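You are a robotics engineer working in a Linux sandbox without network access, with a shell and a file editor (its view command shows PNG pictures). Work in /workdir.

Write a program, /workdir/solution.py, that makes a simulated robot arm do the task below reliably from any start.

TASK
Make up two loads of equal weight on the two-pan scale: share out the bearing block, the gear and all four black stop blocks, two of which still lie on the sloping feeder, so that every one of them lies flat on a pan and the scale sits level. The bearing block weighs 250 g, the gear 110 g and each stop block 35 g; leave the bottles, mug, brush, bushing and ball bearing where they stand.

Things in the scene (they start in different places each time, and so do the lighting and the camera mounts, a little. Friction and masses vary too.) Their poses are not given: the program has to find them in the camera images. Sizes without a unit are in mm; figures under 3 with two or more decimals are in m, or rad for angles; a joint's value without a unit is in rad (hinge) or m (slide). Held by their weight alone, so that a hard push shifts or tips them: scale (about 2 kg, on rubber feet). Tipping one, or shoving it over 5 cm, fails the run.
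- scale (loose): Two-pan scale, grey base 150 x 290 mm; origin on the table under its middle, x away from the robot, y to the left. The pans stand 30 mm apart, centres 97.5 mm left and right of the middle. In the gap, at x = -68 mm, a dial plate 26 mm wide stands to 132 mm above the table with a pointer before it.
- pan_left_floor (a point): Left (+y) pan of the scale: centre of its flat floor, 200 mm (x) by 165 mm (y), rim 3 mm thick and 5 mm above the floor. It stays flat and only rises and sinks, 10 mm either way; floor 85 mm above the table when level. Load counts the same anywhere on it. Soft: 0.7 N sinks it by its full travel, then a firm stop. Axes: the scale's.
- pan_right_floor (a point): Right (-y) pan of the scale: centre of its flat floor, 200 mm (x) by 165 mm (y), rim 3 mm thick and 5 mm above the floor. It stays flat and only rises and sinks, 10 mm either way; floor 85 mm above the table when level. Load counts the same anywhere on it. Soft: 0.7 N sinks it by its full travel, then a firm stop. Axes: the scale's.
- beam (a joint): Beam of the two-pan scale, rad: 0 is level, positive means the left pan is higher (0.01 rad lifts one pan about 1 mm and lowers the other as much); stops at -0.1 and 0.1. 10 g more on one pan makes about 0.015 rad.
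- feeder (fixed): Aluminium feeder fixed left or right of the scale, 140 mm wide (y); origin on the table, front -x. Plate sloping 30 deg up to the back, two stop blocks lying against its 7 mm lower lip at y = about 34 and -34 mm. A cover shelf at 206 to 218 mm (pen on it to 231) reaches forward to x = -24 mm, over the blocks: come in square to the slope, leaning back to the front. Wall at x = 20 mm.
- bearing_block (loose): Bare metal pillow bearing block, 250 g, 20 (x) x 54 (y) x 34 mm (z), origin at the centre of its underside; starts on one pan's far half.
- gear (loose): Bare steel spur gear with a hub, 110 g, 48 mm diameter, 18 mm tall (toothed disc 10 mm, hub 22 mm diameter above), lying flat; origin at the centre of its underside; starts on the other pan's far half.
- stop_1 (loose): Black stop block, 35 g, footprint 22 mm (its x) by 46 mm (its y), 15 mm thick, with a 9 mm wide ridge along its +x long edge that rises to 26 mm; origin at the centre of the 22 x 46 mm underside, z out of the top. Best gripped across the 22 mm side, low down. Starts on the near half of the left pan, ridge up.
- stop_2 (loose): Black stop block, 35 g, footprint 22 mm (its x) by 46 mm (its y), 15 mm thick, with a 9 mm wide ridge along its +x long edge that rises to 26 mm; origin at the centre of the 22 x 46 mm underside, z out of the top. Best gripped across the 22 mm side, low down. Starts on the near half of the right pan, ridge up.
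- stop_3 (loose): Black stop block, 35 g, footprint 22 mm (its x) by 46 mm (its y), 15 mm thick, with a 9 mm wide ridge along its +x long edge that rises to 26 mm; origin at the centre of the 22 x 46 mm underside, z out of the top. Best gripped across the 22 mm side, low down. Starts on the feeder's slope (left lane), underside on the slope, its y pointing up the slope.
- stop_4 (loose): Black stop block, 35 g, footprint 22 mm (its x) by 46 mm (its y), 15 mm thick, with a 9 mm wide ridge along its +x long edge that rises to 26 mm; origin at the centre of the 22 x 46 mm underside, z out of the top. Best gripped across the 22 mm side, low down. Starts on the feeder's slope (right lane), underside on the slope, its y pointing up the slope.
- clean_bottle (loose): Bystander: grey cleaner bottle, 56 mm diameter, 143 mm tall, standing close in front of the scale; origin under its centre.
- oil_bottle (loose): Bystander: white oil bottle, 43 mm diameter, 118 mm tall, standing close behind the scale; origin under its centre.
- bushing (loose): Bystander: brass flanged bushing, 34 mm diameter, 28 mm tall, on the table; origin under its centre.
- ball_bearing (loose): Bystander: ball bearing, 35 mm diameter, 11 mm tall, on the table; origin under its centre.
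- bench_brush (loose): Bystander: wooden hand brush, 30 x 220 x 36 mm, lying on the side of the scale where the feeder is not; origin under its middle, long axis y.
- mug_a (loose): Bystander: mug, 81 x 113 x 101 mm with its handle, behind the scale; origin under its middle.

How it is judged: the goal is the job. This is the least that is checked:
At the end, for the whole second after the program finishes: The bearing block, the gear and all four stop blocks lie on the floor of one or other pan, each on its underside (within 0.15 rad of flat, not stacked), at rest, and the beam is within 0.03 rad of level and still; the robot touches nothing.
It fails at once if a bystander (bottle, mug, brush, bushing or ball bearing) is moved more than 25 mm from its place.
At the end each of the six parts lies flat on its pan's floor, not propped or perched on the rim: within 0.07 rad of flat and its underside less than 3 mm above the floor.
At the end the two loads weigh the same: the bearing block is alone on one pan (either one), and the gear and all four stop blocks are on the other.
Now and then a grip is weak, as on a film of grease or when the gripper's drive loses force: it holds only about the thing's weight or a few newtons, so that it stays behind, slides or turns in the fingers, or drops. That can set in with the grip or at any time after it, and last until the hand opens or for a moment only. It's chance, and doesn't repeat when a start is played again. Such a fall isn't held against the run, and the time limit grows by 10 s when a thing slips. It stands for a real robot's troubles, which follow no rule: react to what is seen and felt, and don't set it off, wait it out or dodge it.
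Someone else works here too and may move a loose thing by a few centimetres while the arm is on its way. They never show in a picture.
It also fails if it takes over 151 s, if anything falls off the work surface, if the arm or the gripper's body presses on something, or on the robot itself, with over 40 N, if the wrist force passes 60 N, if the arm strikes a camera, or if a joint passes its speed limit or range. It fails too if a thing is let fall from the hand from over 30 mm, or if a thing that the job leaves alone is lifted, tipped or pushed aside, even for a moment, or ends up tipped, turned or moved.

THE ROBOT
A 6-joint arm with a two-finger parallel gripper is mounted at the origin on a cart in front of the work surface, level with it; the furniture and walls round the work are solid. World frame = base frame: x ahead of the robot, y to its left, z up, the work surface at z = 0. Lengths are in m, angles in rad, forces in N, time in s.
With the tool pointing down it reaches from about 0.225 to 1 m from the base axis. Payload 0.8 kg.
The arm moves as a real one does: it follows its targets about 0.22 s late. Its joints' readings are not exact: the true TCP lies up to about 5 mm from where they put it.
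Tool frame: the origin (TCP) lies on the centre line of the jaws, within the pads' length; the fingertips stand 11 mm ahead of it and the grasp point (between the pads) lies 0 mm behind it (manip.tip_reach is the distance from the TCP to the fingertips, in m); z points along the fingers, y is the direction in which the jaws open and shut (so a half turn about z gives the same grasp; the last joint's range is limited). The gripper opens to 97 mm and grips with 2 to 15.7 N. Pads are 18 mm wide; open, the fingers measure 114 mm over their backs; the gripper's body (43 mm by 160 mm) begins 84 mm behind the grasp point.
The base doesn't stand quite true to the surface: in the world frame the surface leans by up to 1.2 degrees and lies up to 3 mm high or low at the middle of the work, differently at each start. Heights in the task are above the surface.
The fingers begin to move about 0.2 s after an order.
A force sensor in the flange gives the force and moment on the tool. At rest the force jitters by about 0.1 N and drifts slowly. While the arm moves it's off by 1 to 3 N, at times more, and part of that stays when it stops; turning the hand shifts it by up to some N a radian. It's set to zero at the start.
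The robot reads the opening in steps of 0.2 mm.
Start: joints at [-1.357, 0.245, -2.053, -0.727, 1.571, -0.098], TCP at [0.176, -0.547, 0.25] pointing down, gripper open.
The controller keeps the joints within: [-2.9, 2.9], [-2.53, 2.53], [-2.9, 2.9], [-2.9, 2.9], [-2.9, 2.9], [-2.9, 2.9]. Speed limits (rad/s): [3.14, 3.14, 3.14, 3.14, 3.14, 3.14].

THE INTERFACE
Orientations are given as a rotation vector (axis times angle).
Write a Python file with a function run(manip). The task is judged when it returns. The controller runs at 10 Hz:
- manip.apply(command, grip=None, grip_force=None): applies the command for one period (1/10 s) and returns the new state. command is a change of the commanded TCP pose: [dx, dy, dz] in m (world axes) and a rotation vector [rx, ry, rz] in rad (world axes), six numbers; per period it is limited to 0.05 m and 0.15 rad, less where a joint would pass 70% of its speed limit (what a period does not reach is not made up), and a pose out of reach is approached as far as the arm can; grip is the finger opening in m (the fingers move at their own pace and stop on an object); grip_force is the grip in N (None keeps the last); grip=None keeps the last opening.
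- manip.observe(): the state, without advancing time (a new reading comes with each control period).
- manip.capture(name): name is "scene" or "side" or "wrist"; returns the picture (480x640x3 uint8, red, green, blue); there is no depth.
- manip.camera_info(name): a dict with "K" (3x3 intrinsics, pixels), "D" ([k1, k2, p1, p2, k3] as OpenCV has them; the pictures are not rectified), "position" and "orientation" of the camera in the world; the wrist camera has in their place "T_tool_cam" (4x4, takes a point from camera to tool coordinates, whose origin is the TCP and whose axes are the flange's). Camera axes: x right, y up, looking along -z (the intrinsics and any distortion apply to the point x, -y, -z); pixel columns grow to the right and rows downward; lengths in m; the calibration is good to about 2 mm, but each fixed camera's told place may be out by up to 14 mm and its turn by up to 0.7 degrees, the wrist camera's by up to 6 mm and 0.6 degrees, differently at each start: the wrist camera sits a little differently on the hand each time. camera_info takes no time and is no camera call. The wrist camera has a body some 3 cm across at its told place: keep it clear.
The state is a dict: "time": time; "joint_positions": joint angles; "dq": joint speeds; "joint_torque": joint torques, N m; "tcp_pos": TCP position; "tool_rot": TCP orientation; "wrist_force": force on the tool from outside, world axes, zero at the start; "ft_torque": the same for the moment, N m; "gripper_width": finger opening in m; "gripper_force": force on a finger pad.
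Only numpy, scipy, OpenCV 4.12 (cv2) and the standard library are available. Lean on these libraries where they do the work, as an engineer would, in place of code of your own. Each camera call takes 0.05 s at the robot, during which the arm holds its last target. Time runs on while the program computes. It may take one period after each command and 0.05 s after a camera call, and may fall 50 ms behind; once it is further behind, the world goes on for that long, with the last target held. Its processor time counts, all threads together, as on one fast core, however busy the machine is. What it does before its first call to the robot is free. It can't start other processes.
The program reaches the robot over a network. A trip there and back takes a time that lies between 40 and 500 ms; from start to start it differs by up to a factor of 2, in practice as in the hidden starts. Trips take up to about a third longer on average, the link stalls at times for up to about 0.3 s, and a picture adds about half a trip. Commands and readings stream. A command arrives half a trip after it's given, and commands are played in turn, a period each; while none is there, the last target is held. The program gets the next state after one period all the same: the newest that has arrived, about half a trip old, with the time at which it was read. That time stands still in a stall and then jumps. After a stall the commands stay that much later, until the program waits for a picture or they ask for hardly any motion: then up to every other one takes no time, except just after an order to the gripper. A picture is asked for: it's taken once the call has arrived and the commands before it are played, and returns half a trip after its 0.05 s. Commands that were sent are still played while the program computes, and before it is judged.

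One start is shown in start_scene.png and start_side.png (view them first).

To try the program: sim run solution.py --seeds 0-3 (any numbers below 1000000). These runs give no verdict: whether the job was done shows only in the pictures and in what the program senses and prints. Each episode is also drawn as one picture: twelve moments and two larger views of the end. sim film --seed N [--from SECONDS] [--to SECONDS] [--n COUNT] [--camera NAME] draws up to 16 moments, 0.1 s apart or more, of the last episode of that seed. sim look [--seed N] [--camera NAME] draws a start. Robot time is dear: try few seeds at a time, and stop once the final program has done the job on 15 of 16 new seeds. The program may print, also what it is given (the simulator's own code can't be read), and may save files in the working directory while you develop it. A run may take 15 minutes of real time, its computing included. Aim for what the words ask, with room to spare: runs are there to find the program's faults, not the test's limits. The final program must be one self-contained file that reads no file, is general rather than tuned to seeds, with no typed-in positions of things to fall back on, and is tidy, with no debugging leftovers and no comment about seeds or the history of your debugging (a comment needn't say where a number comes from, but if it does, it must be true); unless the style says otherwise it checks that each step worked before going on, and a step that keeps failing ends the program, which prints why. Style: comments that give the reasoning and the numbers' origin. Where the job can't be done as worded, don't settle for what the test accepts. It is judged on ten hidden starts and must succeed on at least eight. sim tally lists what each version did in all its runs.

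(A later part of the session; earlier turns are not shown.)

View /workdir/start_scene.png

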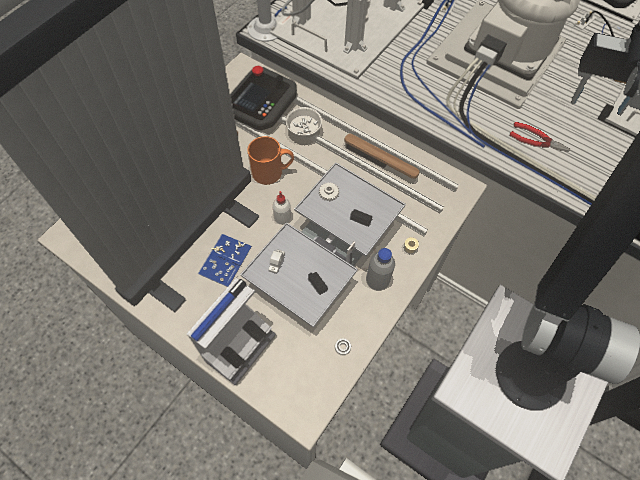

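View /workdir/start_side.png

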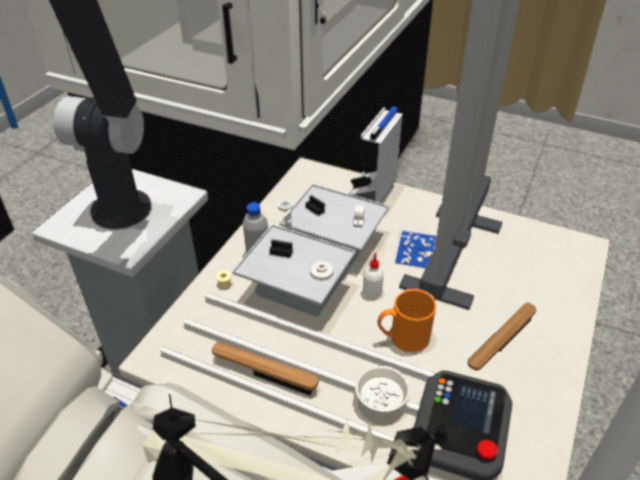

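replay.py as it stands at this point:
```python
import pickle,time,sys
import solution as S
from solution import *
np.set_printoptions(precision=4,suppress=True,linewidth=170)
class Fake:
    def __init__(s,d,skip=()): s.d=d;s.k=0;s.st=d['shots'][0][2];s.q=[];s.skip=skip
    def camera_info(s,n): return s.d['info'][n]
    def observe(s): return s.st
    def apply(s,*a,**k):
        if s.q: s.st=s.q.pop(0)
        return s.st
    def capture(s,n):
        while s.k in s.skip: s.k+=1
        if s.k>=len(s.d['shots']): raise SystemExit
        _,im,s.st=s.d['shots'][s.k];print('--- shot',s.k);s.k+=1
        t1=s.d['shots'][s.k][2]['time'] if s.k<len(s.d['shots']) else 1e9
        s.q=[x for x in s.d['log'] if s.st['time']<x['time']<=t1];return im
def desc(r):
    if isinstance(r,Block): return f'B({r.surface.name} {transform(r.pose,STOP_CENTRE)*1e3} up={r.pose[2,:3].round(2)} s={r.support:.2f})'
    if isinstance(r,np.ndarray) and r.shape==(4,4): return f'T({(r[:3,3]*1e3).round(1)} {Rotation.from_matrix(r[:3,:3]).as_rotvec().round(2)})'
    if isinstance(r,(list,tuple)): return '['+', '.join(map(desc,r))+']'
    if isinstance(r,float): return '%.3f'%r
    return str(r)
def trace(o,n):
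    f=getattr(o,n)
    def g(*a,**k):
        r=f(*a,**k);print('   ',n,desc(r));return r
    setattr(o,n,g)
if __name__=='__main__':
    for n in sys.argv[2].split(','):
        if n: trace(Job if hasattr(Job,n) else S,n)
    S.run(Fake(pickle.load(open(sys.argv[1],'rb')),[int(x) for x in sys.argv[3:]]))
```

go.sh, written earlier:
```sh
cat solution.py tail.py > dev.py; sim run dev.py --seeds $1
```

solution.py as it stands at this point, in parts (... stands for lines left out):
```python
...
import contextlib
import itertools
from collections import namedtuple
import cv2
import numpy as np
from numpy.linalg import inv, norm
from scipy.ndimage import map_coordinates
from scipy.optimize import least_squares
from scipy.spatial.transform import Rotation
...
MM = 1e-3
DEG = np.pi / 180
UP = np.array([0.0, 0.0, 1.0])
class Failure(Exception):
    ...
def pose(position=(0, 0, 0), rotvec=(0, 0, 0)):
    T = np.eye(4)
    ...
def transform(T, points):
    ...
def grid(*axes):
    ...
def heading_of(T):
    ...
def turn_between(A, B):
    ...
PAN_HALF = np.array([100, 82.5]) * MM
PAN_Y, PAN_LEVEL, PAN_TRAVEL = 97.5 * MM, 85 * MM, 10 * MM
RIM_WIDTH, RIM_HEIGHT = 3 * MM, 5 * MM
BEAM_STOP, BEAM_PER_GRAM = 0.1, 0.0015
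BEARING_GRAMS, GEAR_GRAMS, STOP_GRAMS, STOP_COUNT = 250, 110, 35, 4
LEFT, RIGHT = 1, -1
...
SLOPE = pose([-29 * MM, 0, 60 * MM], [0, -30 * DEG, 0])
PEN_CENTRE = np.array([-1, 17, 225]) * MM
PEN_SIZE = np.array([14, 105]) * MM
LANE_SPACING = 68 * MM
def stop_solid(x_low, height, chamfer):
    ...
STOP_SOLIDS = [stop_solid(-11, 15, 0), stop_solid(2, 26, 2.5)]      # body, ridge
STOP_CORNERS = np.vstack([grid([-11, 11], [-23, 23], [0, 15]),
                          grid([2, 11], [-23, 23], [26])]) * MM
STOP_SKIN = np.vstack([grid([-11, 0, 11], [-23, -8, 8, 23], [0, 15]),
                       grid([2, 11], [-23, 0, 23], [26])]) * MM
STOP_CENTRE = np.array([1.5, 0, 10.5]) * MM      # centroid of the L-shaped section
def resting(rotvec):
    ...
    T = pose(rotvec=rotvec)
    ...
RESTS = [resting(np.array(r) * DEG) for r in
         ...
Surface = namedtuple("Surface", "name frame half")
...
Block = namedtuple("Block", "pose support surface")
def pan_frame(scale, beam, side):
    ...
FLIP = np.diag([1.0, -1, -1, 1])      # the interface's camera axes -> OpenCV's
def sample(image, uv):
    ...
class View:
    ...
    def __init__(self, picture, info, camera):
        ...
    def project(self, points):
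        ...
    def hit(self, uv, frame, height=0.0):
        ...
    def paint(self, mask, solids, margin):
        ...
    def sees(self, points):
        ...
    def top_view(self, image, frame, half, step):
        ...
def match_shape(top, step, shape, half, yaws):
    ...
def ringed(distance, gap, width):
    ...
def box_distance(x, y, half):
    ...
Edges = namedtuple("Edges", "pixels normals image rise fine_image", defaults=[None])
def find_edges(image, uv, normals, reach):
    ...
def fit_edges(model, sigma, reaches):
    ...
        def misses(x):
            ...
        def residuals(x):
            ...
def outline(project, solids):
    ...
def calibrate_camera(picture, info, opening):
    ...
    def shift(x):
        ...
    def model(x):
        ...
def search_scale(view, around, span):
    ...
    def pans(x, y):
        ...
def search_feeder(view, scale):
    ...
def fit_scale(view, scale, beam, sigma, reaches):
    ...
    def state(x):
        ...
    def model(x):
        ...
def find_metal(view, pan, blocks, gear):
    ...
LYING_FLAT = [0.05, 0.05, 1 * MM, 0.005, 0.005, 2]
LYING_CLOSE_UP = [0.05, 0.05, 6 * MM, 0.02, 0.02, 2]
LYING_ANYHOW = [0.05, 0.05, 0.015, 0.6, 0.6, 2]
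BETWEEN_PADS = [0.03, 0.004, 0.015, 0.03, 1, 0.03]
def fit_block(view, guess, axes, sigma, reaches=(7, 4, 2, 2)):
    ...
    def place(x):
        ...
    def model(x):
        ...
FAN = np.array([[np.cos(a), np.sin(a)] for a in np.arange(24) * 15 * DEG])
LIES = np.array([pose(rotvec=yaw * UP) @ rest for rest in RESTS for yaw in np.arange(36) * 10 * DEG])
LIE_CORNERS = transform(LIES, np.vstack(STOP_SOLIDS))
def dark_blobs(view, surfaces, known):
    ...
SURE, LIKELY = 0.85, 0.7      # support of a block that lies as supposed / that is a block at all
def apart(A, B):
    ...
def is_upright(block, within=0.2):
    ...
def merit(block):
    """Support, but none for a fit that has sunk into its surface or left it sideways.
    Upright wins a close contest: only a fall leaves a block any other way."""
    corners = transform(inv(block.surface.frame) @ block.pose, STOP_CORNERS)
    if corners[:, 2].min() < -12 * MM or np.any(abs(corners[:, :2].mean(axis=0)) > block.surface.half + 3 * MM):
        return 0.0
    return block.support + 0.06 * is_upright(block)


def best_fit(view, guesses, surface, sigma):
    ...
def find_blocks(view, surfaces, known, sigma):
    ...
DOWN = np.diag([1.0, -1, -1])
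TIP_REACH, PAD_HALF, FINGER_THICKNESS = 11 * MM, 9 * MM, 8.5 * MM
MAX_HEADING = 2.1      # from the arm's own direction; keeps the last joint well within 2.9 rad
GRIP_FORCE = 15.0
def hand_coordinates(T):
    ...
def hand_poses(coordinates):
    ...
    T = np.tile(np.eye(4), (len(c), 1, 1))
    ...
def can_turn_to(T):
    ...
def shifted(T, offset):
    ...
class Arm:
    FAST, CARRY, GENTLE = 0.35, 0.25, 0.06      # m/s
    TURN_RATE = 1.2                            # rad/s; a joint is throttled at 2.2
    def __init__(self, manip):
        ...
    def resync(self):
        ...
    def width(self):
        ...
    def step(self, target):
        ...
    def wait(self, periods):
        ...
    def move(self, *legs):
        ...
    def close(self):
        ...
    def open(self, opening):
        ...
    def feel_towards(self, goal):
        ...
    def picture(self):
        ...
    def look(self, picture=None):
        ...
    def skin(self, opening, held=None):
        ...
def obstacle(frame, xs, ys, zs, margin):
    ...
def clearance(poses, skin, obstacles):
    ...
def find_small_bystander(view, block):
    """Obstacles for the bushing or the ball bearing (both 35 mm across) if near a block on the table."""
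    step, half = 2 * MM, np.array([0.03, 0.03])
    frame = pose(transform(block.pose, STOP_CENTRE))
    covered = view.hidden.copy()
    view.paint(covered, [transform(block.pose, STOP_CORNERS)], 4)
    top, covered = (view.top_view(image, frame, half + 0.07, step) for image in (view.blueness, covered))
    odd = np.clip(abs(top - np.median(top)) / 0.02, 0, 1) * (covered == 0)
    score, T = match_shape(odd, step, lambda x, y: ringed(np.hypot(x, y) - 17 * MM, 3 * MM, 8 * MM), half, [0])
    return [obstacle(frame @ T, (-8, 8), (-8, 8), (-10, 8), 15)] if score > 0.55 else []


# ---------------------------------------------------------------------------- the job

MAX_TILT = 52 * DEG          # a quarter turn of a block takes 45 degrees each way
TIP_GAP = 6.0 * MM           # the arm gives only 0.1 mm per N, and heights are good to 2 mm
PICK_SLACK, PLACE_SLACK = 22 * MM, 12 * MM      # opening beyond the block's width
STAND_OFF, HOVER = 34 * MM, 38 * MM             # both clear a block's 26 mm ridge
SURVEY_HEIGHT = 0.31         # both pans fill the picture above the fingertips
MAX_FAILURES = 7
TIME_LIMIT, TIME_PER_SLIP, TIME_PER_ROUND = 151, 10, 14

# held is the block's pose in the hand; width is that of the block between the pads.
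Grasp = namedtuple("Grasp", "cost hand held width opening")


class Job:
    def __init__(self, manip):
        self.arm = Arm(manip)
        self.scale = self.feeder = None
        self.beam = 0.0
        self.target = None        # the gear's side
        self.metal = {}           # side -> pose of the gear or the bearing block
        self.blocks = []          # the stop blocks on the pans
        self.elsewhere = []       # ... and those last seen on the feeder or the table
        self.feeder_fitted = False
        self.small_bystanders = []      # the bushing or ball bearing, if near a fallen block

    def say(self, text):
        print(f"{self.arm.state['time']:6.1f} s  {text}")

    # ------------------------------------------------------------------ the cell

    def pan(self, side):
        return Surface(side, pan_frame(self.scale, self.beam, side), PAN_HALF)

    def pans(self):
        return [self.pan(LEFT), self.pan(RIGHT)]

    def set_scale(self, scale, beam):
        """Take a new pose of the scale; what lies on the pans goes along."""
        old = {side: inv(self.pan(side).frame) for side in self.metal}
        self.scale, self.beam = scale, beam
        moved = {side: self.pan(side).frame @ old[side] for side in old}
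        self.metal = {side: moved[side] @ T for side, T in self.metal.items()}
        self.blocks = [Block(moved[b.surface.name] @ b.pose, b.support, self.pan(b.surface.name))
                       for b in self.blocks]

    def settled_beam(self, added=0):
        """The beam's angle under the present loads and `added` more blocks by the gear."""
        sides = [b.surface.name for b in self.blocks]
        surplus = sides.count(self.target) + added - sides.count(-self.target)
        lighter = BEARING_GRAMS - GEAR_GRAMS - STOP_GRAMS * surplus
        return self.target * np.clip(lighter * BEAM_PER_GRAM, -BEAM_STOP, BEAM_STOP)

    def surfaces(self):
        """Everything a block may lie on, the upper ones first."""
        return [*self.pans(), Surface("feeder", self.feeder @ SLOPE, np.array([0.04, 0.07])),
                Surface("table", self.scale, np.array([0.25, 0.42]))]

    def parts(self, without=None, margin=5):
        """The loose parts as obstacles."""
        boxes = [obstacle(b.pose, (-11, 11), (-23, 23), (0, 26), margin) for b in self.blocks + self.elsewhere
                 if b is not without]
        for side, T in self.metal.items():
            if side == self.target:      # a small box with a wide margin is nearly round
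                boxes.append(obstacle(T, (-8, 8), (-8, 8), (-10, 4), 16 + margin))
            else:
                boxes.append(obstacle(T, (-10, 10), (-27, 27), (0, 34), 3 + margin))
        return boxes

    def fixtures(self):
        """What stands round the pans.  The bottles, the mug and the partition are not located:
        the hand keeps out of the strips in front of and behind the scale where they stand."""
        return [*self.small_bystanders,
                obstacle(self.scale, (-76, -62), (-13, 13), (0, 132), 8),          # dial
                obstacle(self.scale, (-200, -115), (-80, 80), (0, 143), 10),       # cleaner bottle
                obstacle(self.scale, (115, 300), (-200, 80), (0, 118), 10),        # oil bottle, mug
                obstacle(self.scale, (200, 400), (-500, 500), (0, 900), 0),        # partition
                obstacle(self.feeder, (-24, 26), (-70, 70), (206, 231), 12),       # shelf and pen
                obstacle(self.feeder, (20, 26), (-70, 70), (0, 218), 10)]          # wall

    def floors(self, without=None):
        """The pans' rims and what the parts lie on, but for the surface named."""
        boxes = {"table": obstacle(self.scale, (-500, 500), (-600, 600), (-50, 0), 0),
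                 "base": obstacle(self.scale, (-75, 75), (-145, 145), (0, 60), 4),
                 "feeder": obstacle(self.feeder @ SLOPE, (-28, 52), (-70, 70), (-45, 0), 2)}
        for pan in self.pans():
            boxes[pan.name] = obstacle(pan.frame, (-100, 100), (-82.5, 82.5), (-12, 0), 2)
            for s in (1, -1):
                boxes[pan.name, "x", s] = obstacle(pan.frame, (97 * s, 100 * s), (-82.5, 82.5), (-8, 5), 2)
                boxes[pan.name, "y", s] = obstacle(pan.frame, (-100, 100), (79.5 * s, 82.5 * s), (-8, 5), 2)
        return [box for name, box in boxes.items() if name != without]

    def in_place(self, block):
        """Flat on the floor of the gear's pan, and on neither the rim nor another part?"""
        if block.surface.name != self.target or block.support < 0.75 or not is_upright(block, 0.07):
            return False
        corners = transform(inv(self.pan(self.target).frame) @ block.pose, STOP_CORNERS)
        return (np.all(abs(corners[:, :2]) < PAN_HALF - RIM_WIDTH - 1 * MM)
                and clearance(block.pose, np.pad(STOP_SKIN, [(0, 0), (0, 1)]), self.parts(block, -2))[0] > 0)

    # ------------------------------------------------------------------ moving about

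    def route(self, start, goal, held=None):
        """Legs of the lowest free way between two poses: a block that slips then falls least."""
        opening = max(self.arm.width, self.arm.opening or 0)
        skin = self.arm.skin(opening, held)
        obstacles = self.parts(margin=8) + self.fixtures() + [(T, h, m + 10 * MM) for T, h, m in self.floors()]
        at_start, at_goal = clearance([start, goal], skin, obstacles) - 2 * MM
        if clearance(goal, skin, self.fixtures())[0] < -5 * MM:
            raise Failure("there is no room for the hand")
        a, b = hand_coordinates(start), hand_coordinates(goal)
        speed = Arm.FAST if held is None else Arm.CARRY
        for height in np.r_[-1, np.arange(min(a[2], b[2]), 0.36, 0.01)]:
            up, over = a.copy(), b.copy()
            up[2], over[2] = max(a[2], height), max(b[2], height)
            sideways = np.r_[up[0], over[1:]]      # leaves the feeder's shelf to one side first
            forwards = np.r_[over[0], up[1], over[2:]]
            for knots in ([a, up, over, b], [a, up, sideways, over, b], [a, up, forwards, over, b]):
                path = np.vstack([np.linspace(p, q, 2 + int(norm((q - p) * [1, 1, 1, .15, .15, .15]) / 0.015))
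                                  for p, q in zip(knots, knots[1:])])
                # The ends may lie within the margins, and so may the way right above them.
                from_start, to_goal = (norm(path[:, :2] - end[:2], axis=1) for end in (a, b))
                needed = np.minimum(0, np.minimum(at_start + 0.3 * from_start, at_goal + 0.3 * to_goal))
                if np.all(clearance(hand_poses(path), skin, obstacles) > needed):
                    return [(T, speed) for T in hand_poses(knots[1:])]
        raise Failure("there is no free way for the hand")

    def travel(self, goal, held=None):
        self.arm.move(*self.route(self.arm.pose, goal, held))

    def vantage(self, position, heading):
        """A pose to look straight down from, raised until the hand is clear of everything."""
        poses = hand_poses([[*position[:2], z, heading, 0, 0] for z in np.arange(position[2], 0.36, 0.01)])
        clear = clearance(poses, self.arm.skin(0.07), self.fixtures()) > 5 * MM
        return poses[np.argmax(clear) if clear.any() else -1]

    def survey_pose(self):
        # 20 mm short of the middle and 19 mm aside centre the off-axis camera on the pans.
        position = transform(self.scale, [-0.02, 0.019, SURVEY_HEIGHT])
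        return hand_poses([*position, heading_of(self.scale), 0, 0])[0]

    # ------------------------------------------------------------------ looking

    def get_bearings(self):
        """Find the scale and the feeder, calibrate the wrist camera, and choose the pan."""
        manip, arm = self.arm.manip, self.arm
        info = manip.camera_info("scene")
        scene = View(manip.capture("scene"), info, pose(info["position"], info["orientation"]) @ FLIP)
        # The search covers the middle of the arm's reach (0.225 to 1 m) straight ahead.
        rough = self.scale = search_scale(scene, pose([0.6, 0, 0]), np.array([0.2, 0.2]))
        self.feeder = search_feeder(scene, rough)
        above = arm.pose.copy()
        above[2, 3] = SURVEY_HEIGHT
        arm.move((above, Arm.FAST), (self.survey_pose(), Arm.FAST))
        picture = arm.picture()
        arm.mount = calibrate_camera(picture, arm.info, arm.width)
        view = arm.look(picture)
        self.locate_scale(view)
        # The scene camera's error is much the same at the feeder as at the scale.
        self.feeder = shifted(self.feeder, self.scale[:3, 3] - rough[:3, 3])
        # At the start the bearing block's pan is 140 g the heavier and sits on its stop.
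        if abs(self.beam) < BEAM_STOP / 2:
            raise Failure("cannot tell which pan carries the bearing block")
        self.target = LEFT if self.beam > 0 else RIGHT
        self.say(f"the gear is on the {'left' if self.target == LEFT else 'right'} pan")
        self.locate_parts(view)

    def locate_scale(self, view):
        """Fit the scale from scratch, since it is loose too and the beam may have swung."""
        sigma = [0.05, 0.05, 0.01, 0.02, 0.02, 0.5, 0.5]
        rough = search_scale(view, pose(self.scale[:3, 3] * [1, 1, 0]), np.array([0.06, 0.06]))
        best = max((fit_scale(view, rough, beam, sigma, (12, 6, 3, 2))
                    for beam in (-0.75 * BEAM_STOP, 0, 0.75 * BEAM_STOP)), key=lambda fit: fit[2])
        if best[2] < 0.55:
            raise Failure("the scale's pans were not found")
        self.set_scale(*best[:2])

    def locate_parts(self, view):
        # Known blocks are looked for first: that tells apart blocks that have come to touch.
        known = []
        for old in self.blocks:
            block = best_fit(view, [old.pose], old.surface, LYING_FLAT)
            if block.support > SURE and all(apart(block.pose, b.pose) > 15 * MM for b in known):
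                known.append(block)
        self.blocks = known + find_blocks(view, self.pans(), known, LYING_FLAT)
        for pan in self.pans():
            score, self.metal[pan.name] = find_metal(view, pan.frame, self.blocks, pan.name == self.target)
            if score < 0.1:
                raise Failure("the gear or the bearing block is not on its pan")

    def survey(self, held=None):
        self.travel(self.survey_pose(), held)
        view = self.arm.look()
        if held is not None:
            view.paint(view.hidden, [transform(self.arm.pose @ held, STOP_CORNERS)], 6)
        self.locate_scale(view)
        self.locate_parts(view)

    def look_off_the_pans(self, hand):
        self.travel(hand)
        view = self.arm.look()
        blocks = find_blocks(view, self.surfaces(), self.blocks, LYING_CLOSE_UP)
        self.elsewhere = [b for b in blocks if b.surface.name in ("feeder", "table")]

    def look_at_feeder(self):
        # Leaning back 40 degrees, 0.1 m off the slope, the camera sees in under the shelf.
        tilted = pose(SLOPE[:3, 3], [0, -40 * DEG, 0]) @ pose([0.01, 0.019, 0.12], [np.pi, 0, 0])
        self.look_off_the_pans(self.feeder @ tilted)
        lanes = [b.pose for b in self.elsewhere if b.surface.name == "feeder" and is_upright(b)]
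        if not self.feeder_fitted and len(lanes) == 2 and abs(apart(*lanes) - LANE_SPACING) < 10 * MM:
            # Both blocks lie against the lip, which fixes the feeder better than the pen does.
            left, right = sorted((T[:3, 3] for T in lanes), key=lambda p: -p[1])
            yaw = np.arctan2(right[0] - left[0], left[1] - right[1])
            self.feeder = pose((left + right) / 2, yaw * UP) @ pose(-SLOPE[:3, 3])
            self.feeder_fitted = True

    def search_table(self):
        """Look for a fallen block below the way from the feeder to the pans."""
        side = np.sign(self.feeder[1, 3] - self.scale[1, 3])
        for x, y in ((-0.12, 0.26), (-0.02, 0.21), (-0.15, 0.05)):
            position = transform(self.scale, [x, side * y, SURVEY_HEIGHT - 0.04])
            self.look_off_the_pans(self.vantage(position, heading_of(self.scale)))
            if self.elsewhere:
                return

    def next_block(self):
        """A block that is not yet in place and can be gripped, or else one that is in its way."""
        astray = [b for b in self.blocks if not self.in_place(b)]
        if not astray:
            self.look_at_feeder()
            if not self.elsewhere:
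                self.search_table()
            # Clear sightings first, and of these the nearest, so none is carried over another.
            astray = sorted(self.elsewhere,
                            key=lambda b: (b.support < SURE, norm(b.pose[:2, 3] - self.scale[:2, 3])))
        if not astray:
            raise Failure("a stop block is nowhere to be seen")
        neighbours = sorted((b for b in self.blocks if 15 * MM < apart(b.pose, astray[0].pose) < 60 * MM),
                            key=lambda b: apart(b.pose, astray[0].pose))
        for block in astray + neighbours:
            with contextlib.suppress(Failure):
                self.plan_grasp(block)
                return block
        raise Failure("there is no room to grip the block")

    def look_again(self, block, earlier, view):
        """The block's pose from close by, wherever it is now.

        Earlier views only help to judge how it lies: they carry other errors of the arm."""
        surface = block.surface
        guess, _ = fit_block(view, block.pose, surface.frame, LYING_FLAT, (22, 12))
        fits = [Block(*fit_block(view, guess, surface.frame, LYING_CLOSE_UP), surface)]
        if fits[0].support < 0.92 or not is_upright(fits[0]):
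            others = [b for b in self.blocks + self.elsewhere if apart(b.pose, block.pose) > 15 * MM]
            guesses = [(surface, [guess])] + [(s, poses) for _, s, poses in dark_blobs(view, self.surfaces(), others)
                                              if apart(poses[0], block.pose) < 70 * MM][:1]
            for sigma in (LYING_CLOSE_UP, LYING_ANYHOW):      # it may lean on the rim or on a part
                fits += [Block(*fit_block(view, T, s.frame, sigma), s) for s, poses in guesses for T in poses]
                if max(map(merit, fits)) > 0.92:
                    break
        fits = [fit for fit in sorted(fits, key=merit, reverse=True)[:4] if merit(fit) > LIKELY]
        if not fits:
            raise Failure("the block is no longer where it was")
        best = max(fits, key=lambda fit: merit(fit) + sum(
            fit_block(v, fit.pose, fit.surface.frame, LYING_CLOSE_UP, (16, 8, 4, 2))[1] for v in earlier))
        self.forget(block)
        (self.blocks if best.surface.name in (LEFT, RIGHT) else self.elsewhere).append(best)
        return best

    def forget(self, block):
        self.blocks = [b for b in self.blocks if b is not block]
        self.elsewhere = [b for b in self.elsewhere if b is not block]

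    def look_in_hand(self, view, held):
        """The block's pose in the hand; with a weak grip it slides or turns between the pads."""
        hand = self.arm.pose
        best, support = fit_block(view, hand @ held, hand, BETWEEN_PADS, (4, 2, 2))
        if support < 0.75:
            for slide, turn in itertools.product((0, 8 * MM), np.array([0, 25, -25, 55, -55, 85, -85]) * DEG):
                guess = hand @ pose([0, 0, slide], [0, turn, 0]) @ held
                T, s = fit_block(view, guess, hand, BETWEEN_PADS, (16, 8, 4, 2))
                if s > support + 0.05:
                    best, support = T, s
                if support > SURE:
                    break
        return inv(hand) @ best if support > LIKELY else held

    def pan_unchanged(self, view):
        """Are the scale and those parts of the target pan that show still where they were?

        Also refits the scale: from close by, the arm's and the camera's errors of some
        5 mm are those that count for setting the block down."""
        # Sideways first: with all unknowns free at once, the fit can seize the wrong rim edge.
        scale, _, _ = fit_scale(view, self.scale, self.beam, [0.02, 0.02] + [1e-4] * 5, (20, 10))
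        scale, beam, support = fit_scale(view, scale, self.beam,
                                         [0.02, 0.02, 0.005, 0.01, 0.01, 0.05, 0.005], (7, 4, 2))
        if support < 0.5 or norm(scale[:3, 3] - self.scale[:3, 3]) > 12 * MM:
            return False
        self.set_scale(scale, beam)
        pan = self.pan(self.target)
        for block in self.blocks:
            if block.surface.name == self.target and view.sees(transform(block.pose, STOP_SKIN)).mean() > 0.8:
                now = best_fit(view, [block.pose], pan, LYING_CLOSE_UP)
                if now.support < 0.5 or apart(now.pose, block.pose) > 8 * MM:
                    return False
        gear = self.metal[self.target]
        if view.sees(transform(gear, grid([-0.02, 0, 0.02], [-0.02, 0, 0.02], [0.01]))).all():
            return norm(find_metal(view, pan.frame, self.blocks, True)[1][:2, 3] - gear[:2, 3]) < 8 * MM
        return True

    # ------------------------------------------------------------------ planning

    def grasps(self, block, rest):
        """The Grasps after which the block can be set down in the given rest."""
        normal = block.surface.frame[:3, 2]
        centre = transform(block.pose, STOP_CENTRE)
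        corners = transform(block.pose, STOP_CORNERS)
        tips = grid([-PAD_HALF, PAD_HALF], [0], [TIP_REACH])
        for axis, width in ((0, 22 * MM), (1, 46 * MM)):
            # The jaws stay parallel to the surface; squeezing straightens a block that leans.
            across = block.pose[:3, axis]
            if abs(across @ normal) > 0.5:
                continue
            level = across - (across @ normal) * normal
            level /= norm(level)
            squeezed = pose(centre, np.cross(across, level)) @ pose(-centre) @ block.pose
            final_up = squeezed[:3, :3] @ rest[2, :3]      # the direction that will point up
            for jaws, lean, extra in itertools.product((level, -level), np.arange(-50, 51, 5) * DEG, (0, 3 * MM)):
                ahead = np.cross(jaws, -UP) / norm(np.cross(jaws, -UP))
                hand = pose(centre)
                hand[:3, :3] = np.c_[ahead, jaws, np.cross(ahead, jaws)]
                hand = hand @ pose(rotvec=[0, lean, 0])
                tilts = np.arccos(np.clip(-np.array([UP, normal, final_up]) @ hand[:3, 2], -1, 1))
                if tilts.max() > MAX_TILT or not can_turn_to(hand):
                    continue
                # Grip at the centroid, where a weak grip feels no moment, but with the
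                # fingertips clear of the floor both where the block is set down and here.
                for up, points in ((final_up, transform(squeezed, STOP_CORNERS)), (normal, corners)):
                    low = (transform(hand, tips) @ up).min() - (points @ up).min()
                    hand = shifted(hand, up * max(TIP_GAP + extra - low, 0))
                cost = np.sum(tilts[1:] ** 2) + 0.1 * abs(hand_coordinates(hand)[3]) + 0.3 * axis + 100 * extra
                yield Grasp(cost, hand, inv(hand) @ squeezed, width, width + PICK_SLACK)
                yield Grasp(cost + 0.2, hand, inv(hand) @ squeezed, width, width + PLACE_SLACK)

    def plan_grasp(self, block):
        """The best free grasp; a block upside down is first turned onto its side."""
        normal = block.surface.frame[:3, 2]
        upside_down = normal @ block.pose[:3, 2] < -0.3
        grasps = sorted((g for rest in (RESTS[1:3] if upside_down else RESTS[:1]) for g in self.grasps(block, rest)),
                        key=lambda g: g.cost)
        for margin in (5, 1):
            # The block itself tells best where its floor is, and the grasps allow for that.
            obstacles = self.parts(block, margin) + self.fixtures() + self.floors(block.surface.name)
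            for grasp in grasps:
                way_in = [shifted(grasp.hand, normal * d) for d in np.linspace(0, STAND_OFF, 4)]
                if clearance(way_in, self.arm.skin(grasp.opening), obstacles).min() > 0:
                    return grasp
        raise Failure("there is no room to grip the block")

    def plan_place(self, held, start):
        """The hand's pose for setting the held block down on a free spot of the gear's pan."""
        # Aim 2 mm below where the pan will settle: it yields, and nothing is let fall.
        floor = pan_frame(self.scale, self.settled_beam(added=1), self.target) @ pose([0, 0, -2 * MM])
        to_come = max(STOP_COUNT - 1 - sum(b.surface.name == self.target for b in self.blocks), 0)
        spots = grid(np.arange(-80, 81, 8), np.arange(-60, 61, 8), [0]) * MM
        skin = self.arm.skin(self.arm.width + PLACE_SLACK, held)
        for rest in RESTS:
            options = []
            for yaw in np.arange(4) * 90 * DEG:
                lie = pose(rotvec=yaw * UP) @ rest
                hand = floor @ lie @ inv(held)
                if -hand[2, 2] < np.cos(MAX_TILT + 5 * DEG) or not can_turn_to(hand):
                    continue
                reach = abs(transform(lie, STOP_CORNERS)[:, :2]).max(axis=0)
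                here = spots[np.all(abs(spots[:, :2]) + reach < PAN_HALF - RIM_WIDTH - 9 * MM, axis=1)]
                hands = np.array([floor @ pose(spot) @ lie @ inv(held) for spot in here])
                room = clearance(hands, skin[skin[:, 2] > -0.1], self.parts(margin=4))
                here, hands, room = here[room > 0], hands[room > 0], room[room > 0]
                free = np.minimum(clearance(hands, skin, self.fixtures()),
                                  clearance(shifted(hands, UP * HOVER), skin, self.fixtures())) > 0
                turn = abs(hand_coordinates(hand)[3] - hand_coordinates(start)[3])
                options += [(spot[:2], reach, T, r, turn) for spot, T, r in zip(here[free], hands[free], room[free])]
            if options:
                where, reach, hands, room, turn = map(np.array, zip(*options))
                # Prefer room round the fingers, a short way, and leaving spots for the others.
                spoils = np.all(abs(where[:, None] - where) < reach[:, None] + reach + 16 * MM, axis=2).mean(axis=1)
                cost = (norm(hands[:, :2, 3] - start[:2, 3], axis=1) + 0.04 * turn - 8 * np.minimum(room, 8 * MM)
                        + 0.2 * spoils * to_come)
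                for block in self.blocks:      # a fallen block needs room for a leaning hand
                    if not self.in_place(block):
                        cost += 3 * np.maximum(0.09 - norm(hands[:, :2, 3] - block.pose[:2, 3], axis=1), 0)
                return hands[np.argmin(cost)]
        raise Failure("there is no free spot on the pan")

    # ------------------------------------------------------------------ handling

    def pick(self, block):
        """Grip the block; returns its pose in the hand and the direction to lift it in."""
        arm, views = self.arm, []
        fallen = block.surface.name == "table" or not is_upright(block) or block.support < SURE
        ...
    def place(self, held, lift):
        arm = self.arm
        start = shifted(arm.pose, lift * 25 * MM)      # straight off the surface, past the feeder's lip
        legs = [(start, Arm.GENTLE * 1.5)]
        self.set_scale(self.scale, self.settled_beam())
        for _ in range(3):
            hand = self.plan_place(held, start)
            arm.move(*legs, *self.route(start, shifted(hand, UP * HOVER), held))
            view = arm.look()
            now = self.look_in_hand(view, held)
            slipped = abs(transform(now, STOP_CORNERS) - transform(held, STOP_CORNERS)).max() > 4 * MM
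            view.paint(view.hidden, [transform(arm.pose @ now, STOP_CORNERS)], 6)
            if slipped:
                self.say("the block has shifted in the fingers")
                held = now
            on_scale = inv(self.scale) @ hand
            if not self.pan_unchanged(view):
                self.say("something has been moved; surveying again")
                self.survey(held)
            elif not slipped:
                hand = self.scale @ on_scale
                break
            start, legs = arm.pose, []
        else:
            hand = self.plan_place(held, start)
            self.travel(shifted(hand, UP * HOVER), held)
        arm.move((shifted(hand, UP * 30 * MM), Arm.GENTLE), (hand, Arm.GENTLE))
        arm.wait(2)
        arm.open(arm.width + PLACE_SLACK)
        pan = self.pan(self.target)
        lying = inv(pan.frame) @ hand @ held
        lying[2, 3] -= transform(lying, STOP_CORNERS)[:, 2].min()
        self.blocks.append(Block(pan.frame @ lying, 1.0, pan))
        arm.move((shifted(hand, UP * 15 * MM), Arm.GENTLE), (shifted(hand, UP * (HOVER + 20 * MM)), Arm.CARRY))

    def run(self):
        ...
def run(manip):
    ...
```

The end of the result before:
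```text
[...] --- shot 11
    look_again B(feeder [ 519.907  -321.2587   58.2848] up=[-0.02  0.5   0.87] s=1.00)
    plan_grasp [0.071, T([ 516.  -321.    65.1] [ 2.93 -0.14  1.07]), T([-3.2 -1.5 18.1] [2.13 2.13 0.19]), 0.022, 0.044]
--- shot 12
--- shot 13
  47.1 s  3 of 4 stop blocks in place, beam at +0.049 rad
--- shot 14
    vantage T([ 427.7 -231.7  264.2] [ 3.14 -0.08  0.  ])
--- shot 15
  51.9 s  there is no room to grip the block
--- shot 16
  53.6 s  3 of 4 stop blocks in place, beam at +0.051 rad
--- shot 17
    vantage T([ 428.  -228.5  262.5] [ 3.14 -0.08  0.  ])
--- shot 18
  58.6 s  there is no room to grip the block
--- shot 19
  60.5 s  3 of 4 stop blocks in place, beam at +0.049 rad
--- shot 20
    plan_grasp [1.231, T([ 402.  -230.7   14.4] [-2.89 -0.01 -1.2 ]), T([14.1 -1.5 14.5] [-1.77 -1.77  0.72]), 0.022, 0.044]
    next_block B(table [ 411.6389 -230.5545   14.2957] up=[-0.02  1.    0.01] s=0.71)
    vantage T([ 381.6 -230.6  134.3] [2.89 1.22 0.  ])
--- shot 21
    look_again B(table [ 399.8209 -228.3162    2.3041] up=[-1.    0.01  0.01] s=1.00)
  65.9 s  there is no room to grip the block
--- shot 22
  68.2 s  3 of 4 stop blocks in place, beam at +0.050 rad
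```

```bash
cd /workdir; cat >> ed.py <<'E'
def between(a,b,new):
    global s
    i=s.index(a);j=s.index(b,i);s=s[:i]+new+s[j:]
E
python3 - <<'E'
exec(open('ed.py').read())
rep("corners[:, 2].min() < -12 * MM","corners[:, 2].min() < -15 * MM")
between("    def plan_grasp(self","    # ------------------------------------------------------------------ handling",'''    def plan_grasp(self, block, choices=(RESTS[:1], RESTS[1:5])):
        """The best free grasp for setting the block upright or, failing that, on a side or end."""
        normal = block.surface.frame[:3, 2]
        for rests in choices:
            grasps = sorted((g for rest in rests for g in self.grasps(block, rest)), key=lambda g: g.cost)
            if not grasps:
                continue
            for margin in (5, 1):
                # The block itself tells best where its floor is, and the grasps allow for that.
                obstacles = self.parts(block, margin) + self.fixtures() + self.floors(block.surface.name)
                for grasp in grasps:
                    way_in = [shifted(grasp.hand, normal * d) for d in np.linspace(0, STAND_OFF, 4)]
                    if clearance(way_in, self.arm.skin(grasp.opening), obstacles).min() > 0:
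                        return grasp
        raise Failure("there is no room to grip the block")

    def free_spots(self, held, side, lie):
        """Where on a pan the held block can be laid down as `lie`: (hand poses, room at each)."""
        # Aim 2 mm below where the pan will settle: it yields, and nothing is let fall.
        floor = pan_frame(self.scale, self.settled_beam(added=side), side) @ pose([0, 0, -2 * MM])
        hand = floor @ lie @ inv(held)
        if -hand[2, 2] < np.cos(MAX_TILT + 5 * DEG) or not can_turn_to(hand):
            return [], []
        reach = abs(transform(lie, STOP_CORNERS)[:, :2]).max(axis=0)
        spots = grid(np.arange(-80, 81, 8), np.arange(-60, 61, 8)) * MM
        spots = spots[np.all(abs(spots) + reach < PAN_HALF - RIM_WIDTH - 9 * MM, axis=1)]
        hands = np.array([floor @ pose([*spot, 0]) @ lie @ inv(held) for spot in spots])
        skin = self.arm.skin(self.arm.width + PLACE_SLACK, held)
        room = clearance(hands, skin, self.parts(margin=4))
        hands, room = hands[room > 0], room[room > 0]
        free = np.minimum(*(clearance(shifted(hands, UP * h), skin, self.fixtures()) for h in (0, HOVER))) > 0
        return hands[free], room[free]

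    def plan_place(self, held, start):
        """(hand pose, side) for setting the held block down upright on the gear's pan."""
        options = [(hand, room, hand_coordinates(hands[0])[3]) for quarter in QUARTERS
                   for hands, rooms in [self.free_spots(held, self.target, quarter @ RESTS[0])]
                   for hand, room in zip(hands, rooms)]
        if not options:
            return self.plan_stopover(held), -self.target
        hands, room, heading = map(np.array, zip(*options))
        # The share of all spots that each one would take away from the blocks still to come.
        corners = transform(inv(self.scale) @ hands @ held, STOP_CORNERS)[..., :2]
        low, high = corners.min(axis=1) - 8 * MM, corners.max(axis=1) + 8 * MM
        spoils = np.all((low[:, None] < high) & (low < high[:, None]), axis=2).mean(axis=1)
        to_come = max(STOP_COUNT - 1 - sum(b.surface.name == self.target for b in self.blocks), 0)
        # Prefer a short way, little turning, room round the fingers, and leaving spots free.
        cost = (norm(hands[:, :2, 3] - start[:2, 3], axis=1) + 0.04 * abs(heading - hand_coordinates(start)[3])
                - 8 * np.minimum(room, 8 * MM) + 0.2 * spoils * to_come)
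        for block in self.blocks:      # a fallen block needs room for a leaning hand
            if not self.in_place(block):
                cost += 3 * np.maximum(0.09 - norm(hands[:, :2, 3] - block.pose[:2, 3], axis=1), 0)
        return hands[np.argmin(cost)], self.target

    def plan_stopover(self, held):
        """A block that cannot be set upright in one go is laid on the other, emptier pan,
        in such a way that the next grasp can do it."""
        pan = self.pan(-self.target)
        for rest, quarter in itertools.product(RESTS[1:5], QUARTERS):
            hands, room = self.free_spots(held, pan.name, quarter @ rest)
            if len(hands):
                hand = hands[np.argmax(np.minimum(room, 0.03) - norm(hands[:, :2, 3] - pan.frame[:2, 3], axis=1) / 2)]
                with contextlib.suppress(Failure):
                    self.plan_grasp(Block(hand @ held, 1.0, pan), [RESTS[:1]])
                    return hand
        raise Failure("there is no free spot on the pans")

''')
rep("MAX_FAILURES = 7\n","QUARTERS = [pose(rotvec=UP * k * 90 * DEG) for k in range(4)]\nMAX_FAILURES = 7\n")
between("    def settled_beam(","        lighter =",'''    def settled_beam(self, added=None):
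        """The beam's angle under the present loads, with one more block on the side `added`."""
        sides = [b.surface.name for b in self.blocks] + [added]
        surplus = sides.count(self.target) - sides.count(-self.target)
''')
rep("def pan_unchanged(self, view):","def pan_unchanged(self, view, side):")
rep("those parts of the target pan that show","those parts on one pan that show")
between("        pan = self.pan(self.target)\n        for block in self.blocks:","    # ------------------------------------------------------------------ planning",'''        for block in self.blocks:
            if block.surface.name == side and view.sees(transform(block.pose, STOP_SKIN)).mean() > 0.8:
                now, support = fit_block(view, block.pose, block.surface.frame, LYING_CLOSE_UP, (12, 6, 3, 2))
                if support < 0.5 or apart(now, block.pose) > 8 * MM:
                    return False
        gear = self.metal[self.target]
        if side == self.target and view.sees(transform(gear, grid([-0.02, 0, 0.02], [-0.02, 0, 0.02], [0.01]))).all():
            _, now = find_metal(view, self.pan(side).frame, self.blocks, gear=True)
            return norm(now[:2, 3] - gear[:2, 3]) < 8 * MM
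        return True

''')
rep("hand = self.plan_place(held, start)","hand, side = self.plan_place(held, start)",2)
rep("self.pan_unchanged(view)","self.pan_unchanged(view, side)")
rep("        pan = self.pan(self.target)\n        lying","        pan = self.pan(side)\n        lying")
save()
E
python3 replay.py d/r233706.pkl look_again,next_block,plan_grasp,plan_place 2>&1| cut -c1-200 | sed -n '/shot 14/,/shot 17/p';  sh go.sh 5 "2:0.02"
```

```text
--- shot 14
--- shot 15
    plan_grasp [0.457, T([ 399.9 -227.3   12.5] [-2.22 -2.22  0.01]), T([-10.4   0.    6.3] [2.24 0.   2.2 ]), 0.046, 0.068]
    next_block B(table [ 399.837  -227.1593    4.8778] up=[-1.    0.01  0.02] s=1.00)
--- shot 16
    look_again B(table [ 397.746  -224.3132    4.4669] up=[-1.    0.01  0.02] s=1.00)
    plan_grasp [0.457, T([ 397.8 -224.4   12.1] [-2.22 -2.22  0.01]), T([-10.4   0.    6.3] [2.24 0.   2.2 ]), 0.046, 0.068]
--- shot 17
seed 5: ran (105.78 s, 8.03 s of it while the program computed)
  peaks (forces smoothed over 0.04 s; joint_speed as a share of its limit): {'wrist_N': 9.91, 'joint_speed': 0.68}
  printed:
       4.0 s  the gear is on the left pan
       4.0 s  1 of 4 stop blocks in place, beam at +0.106 rad
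      14.6 s  2 of 4 stop blocks in place, beam at +0.099 rad
      22.7 s  the block slipped out of the fingers
      24.4 s  2 of 4 stop blocks in place, beam at +0.100 rad
      37.9 s  3 of 4 stop blocks in place, beam at +0.050 rad
      52.4 s  there is no free spot on the pans
      55.2 s  3 of 4 stop blocks in place, beam at +0.050 rad
      63.4 s  a stop block is nowhere to be seen
      65.3 s  3 of 4 stop blocks in place, beam at +0.052 rad
      73.5 s  a stop block is nowhere to be seen
      75.5 s  3 of 4 stop blocks in place, beam at +0.049 rad
      83.8 s  a stop block is nowhere to be seen
      85.8 s  3 of 4 stop blocks in place, beam at +0.050 rad
      93.8 s  a stop block is nowhere to be seen
      95.8 s  3 of 4 stop blocks in place, beam at +0.051 rad
     104.0 s  a stop block is nowhere to be seen
     104.0 s  giving up: too many steps have failed
    d/r233706.pkl
1 run
```

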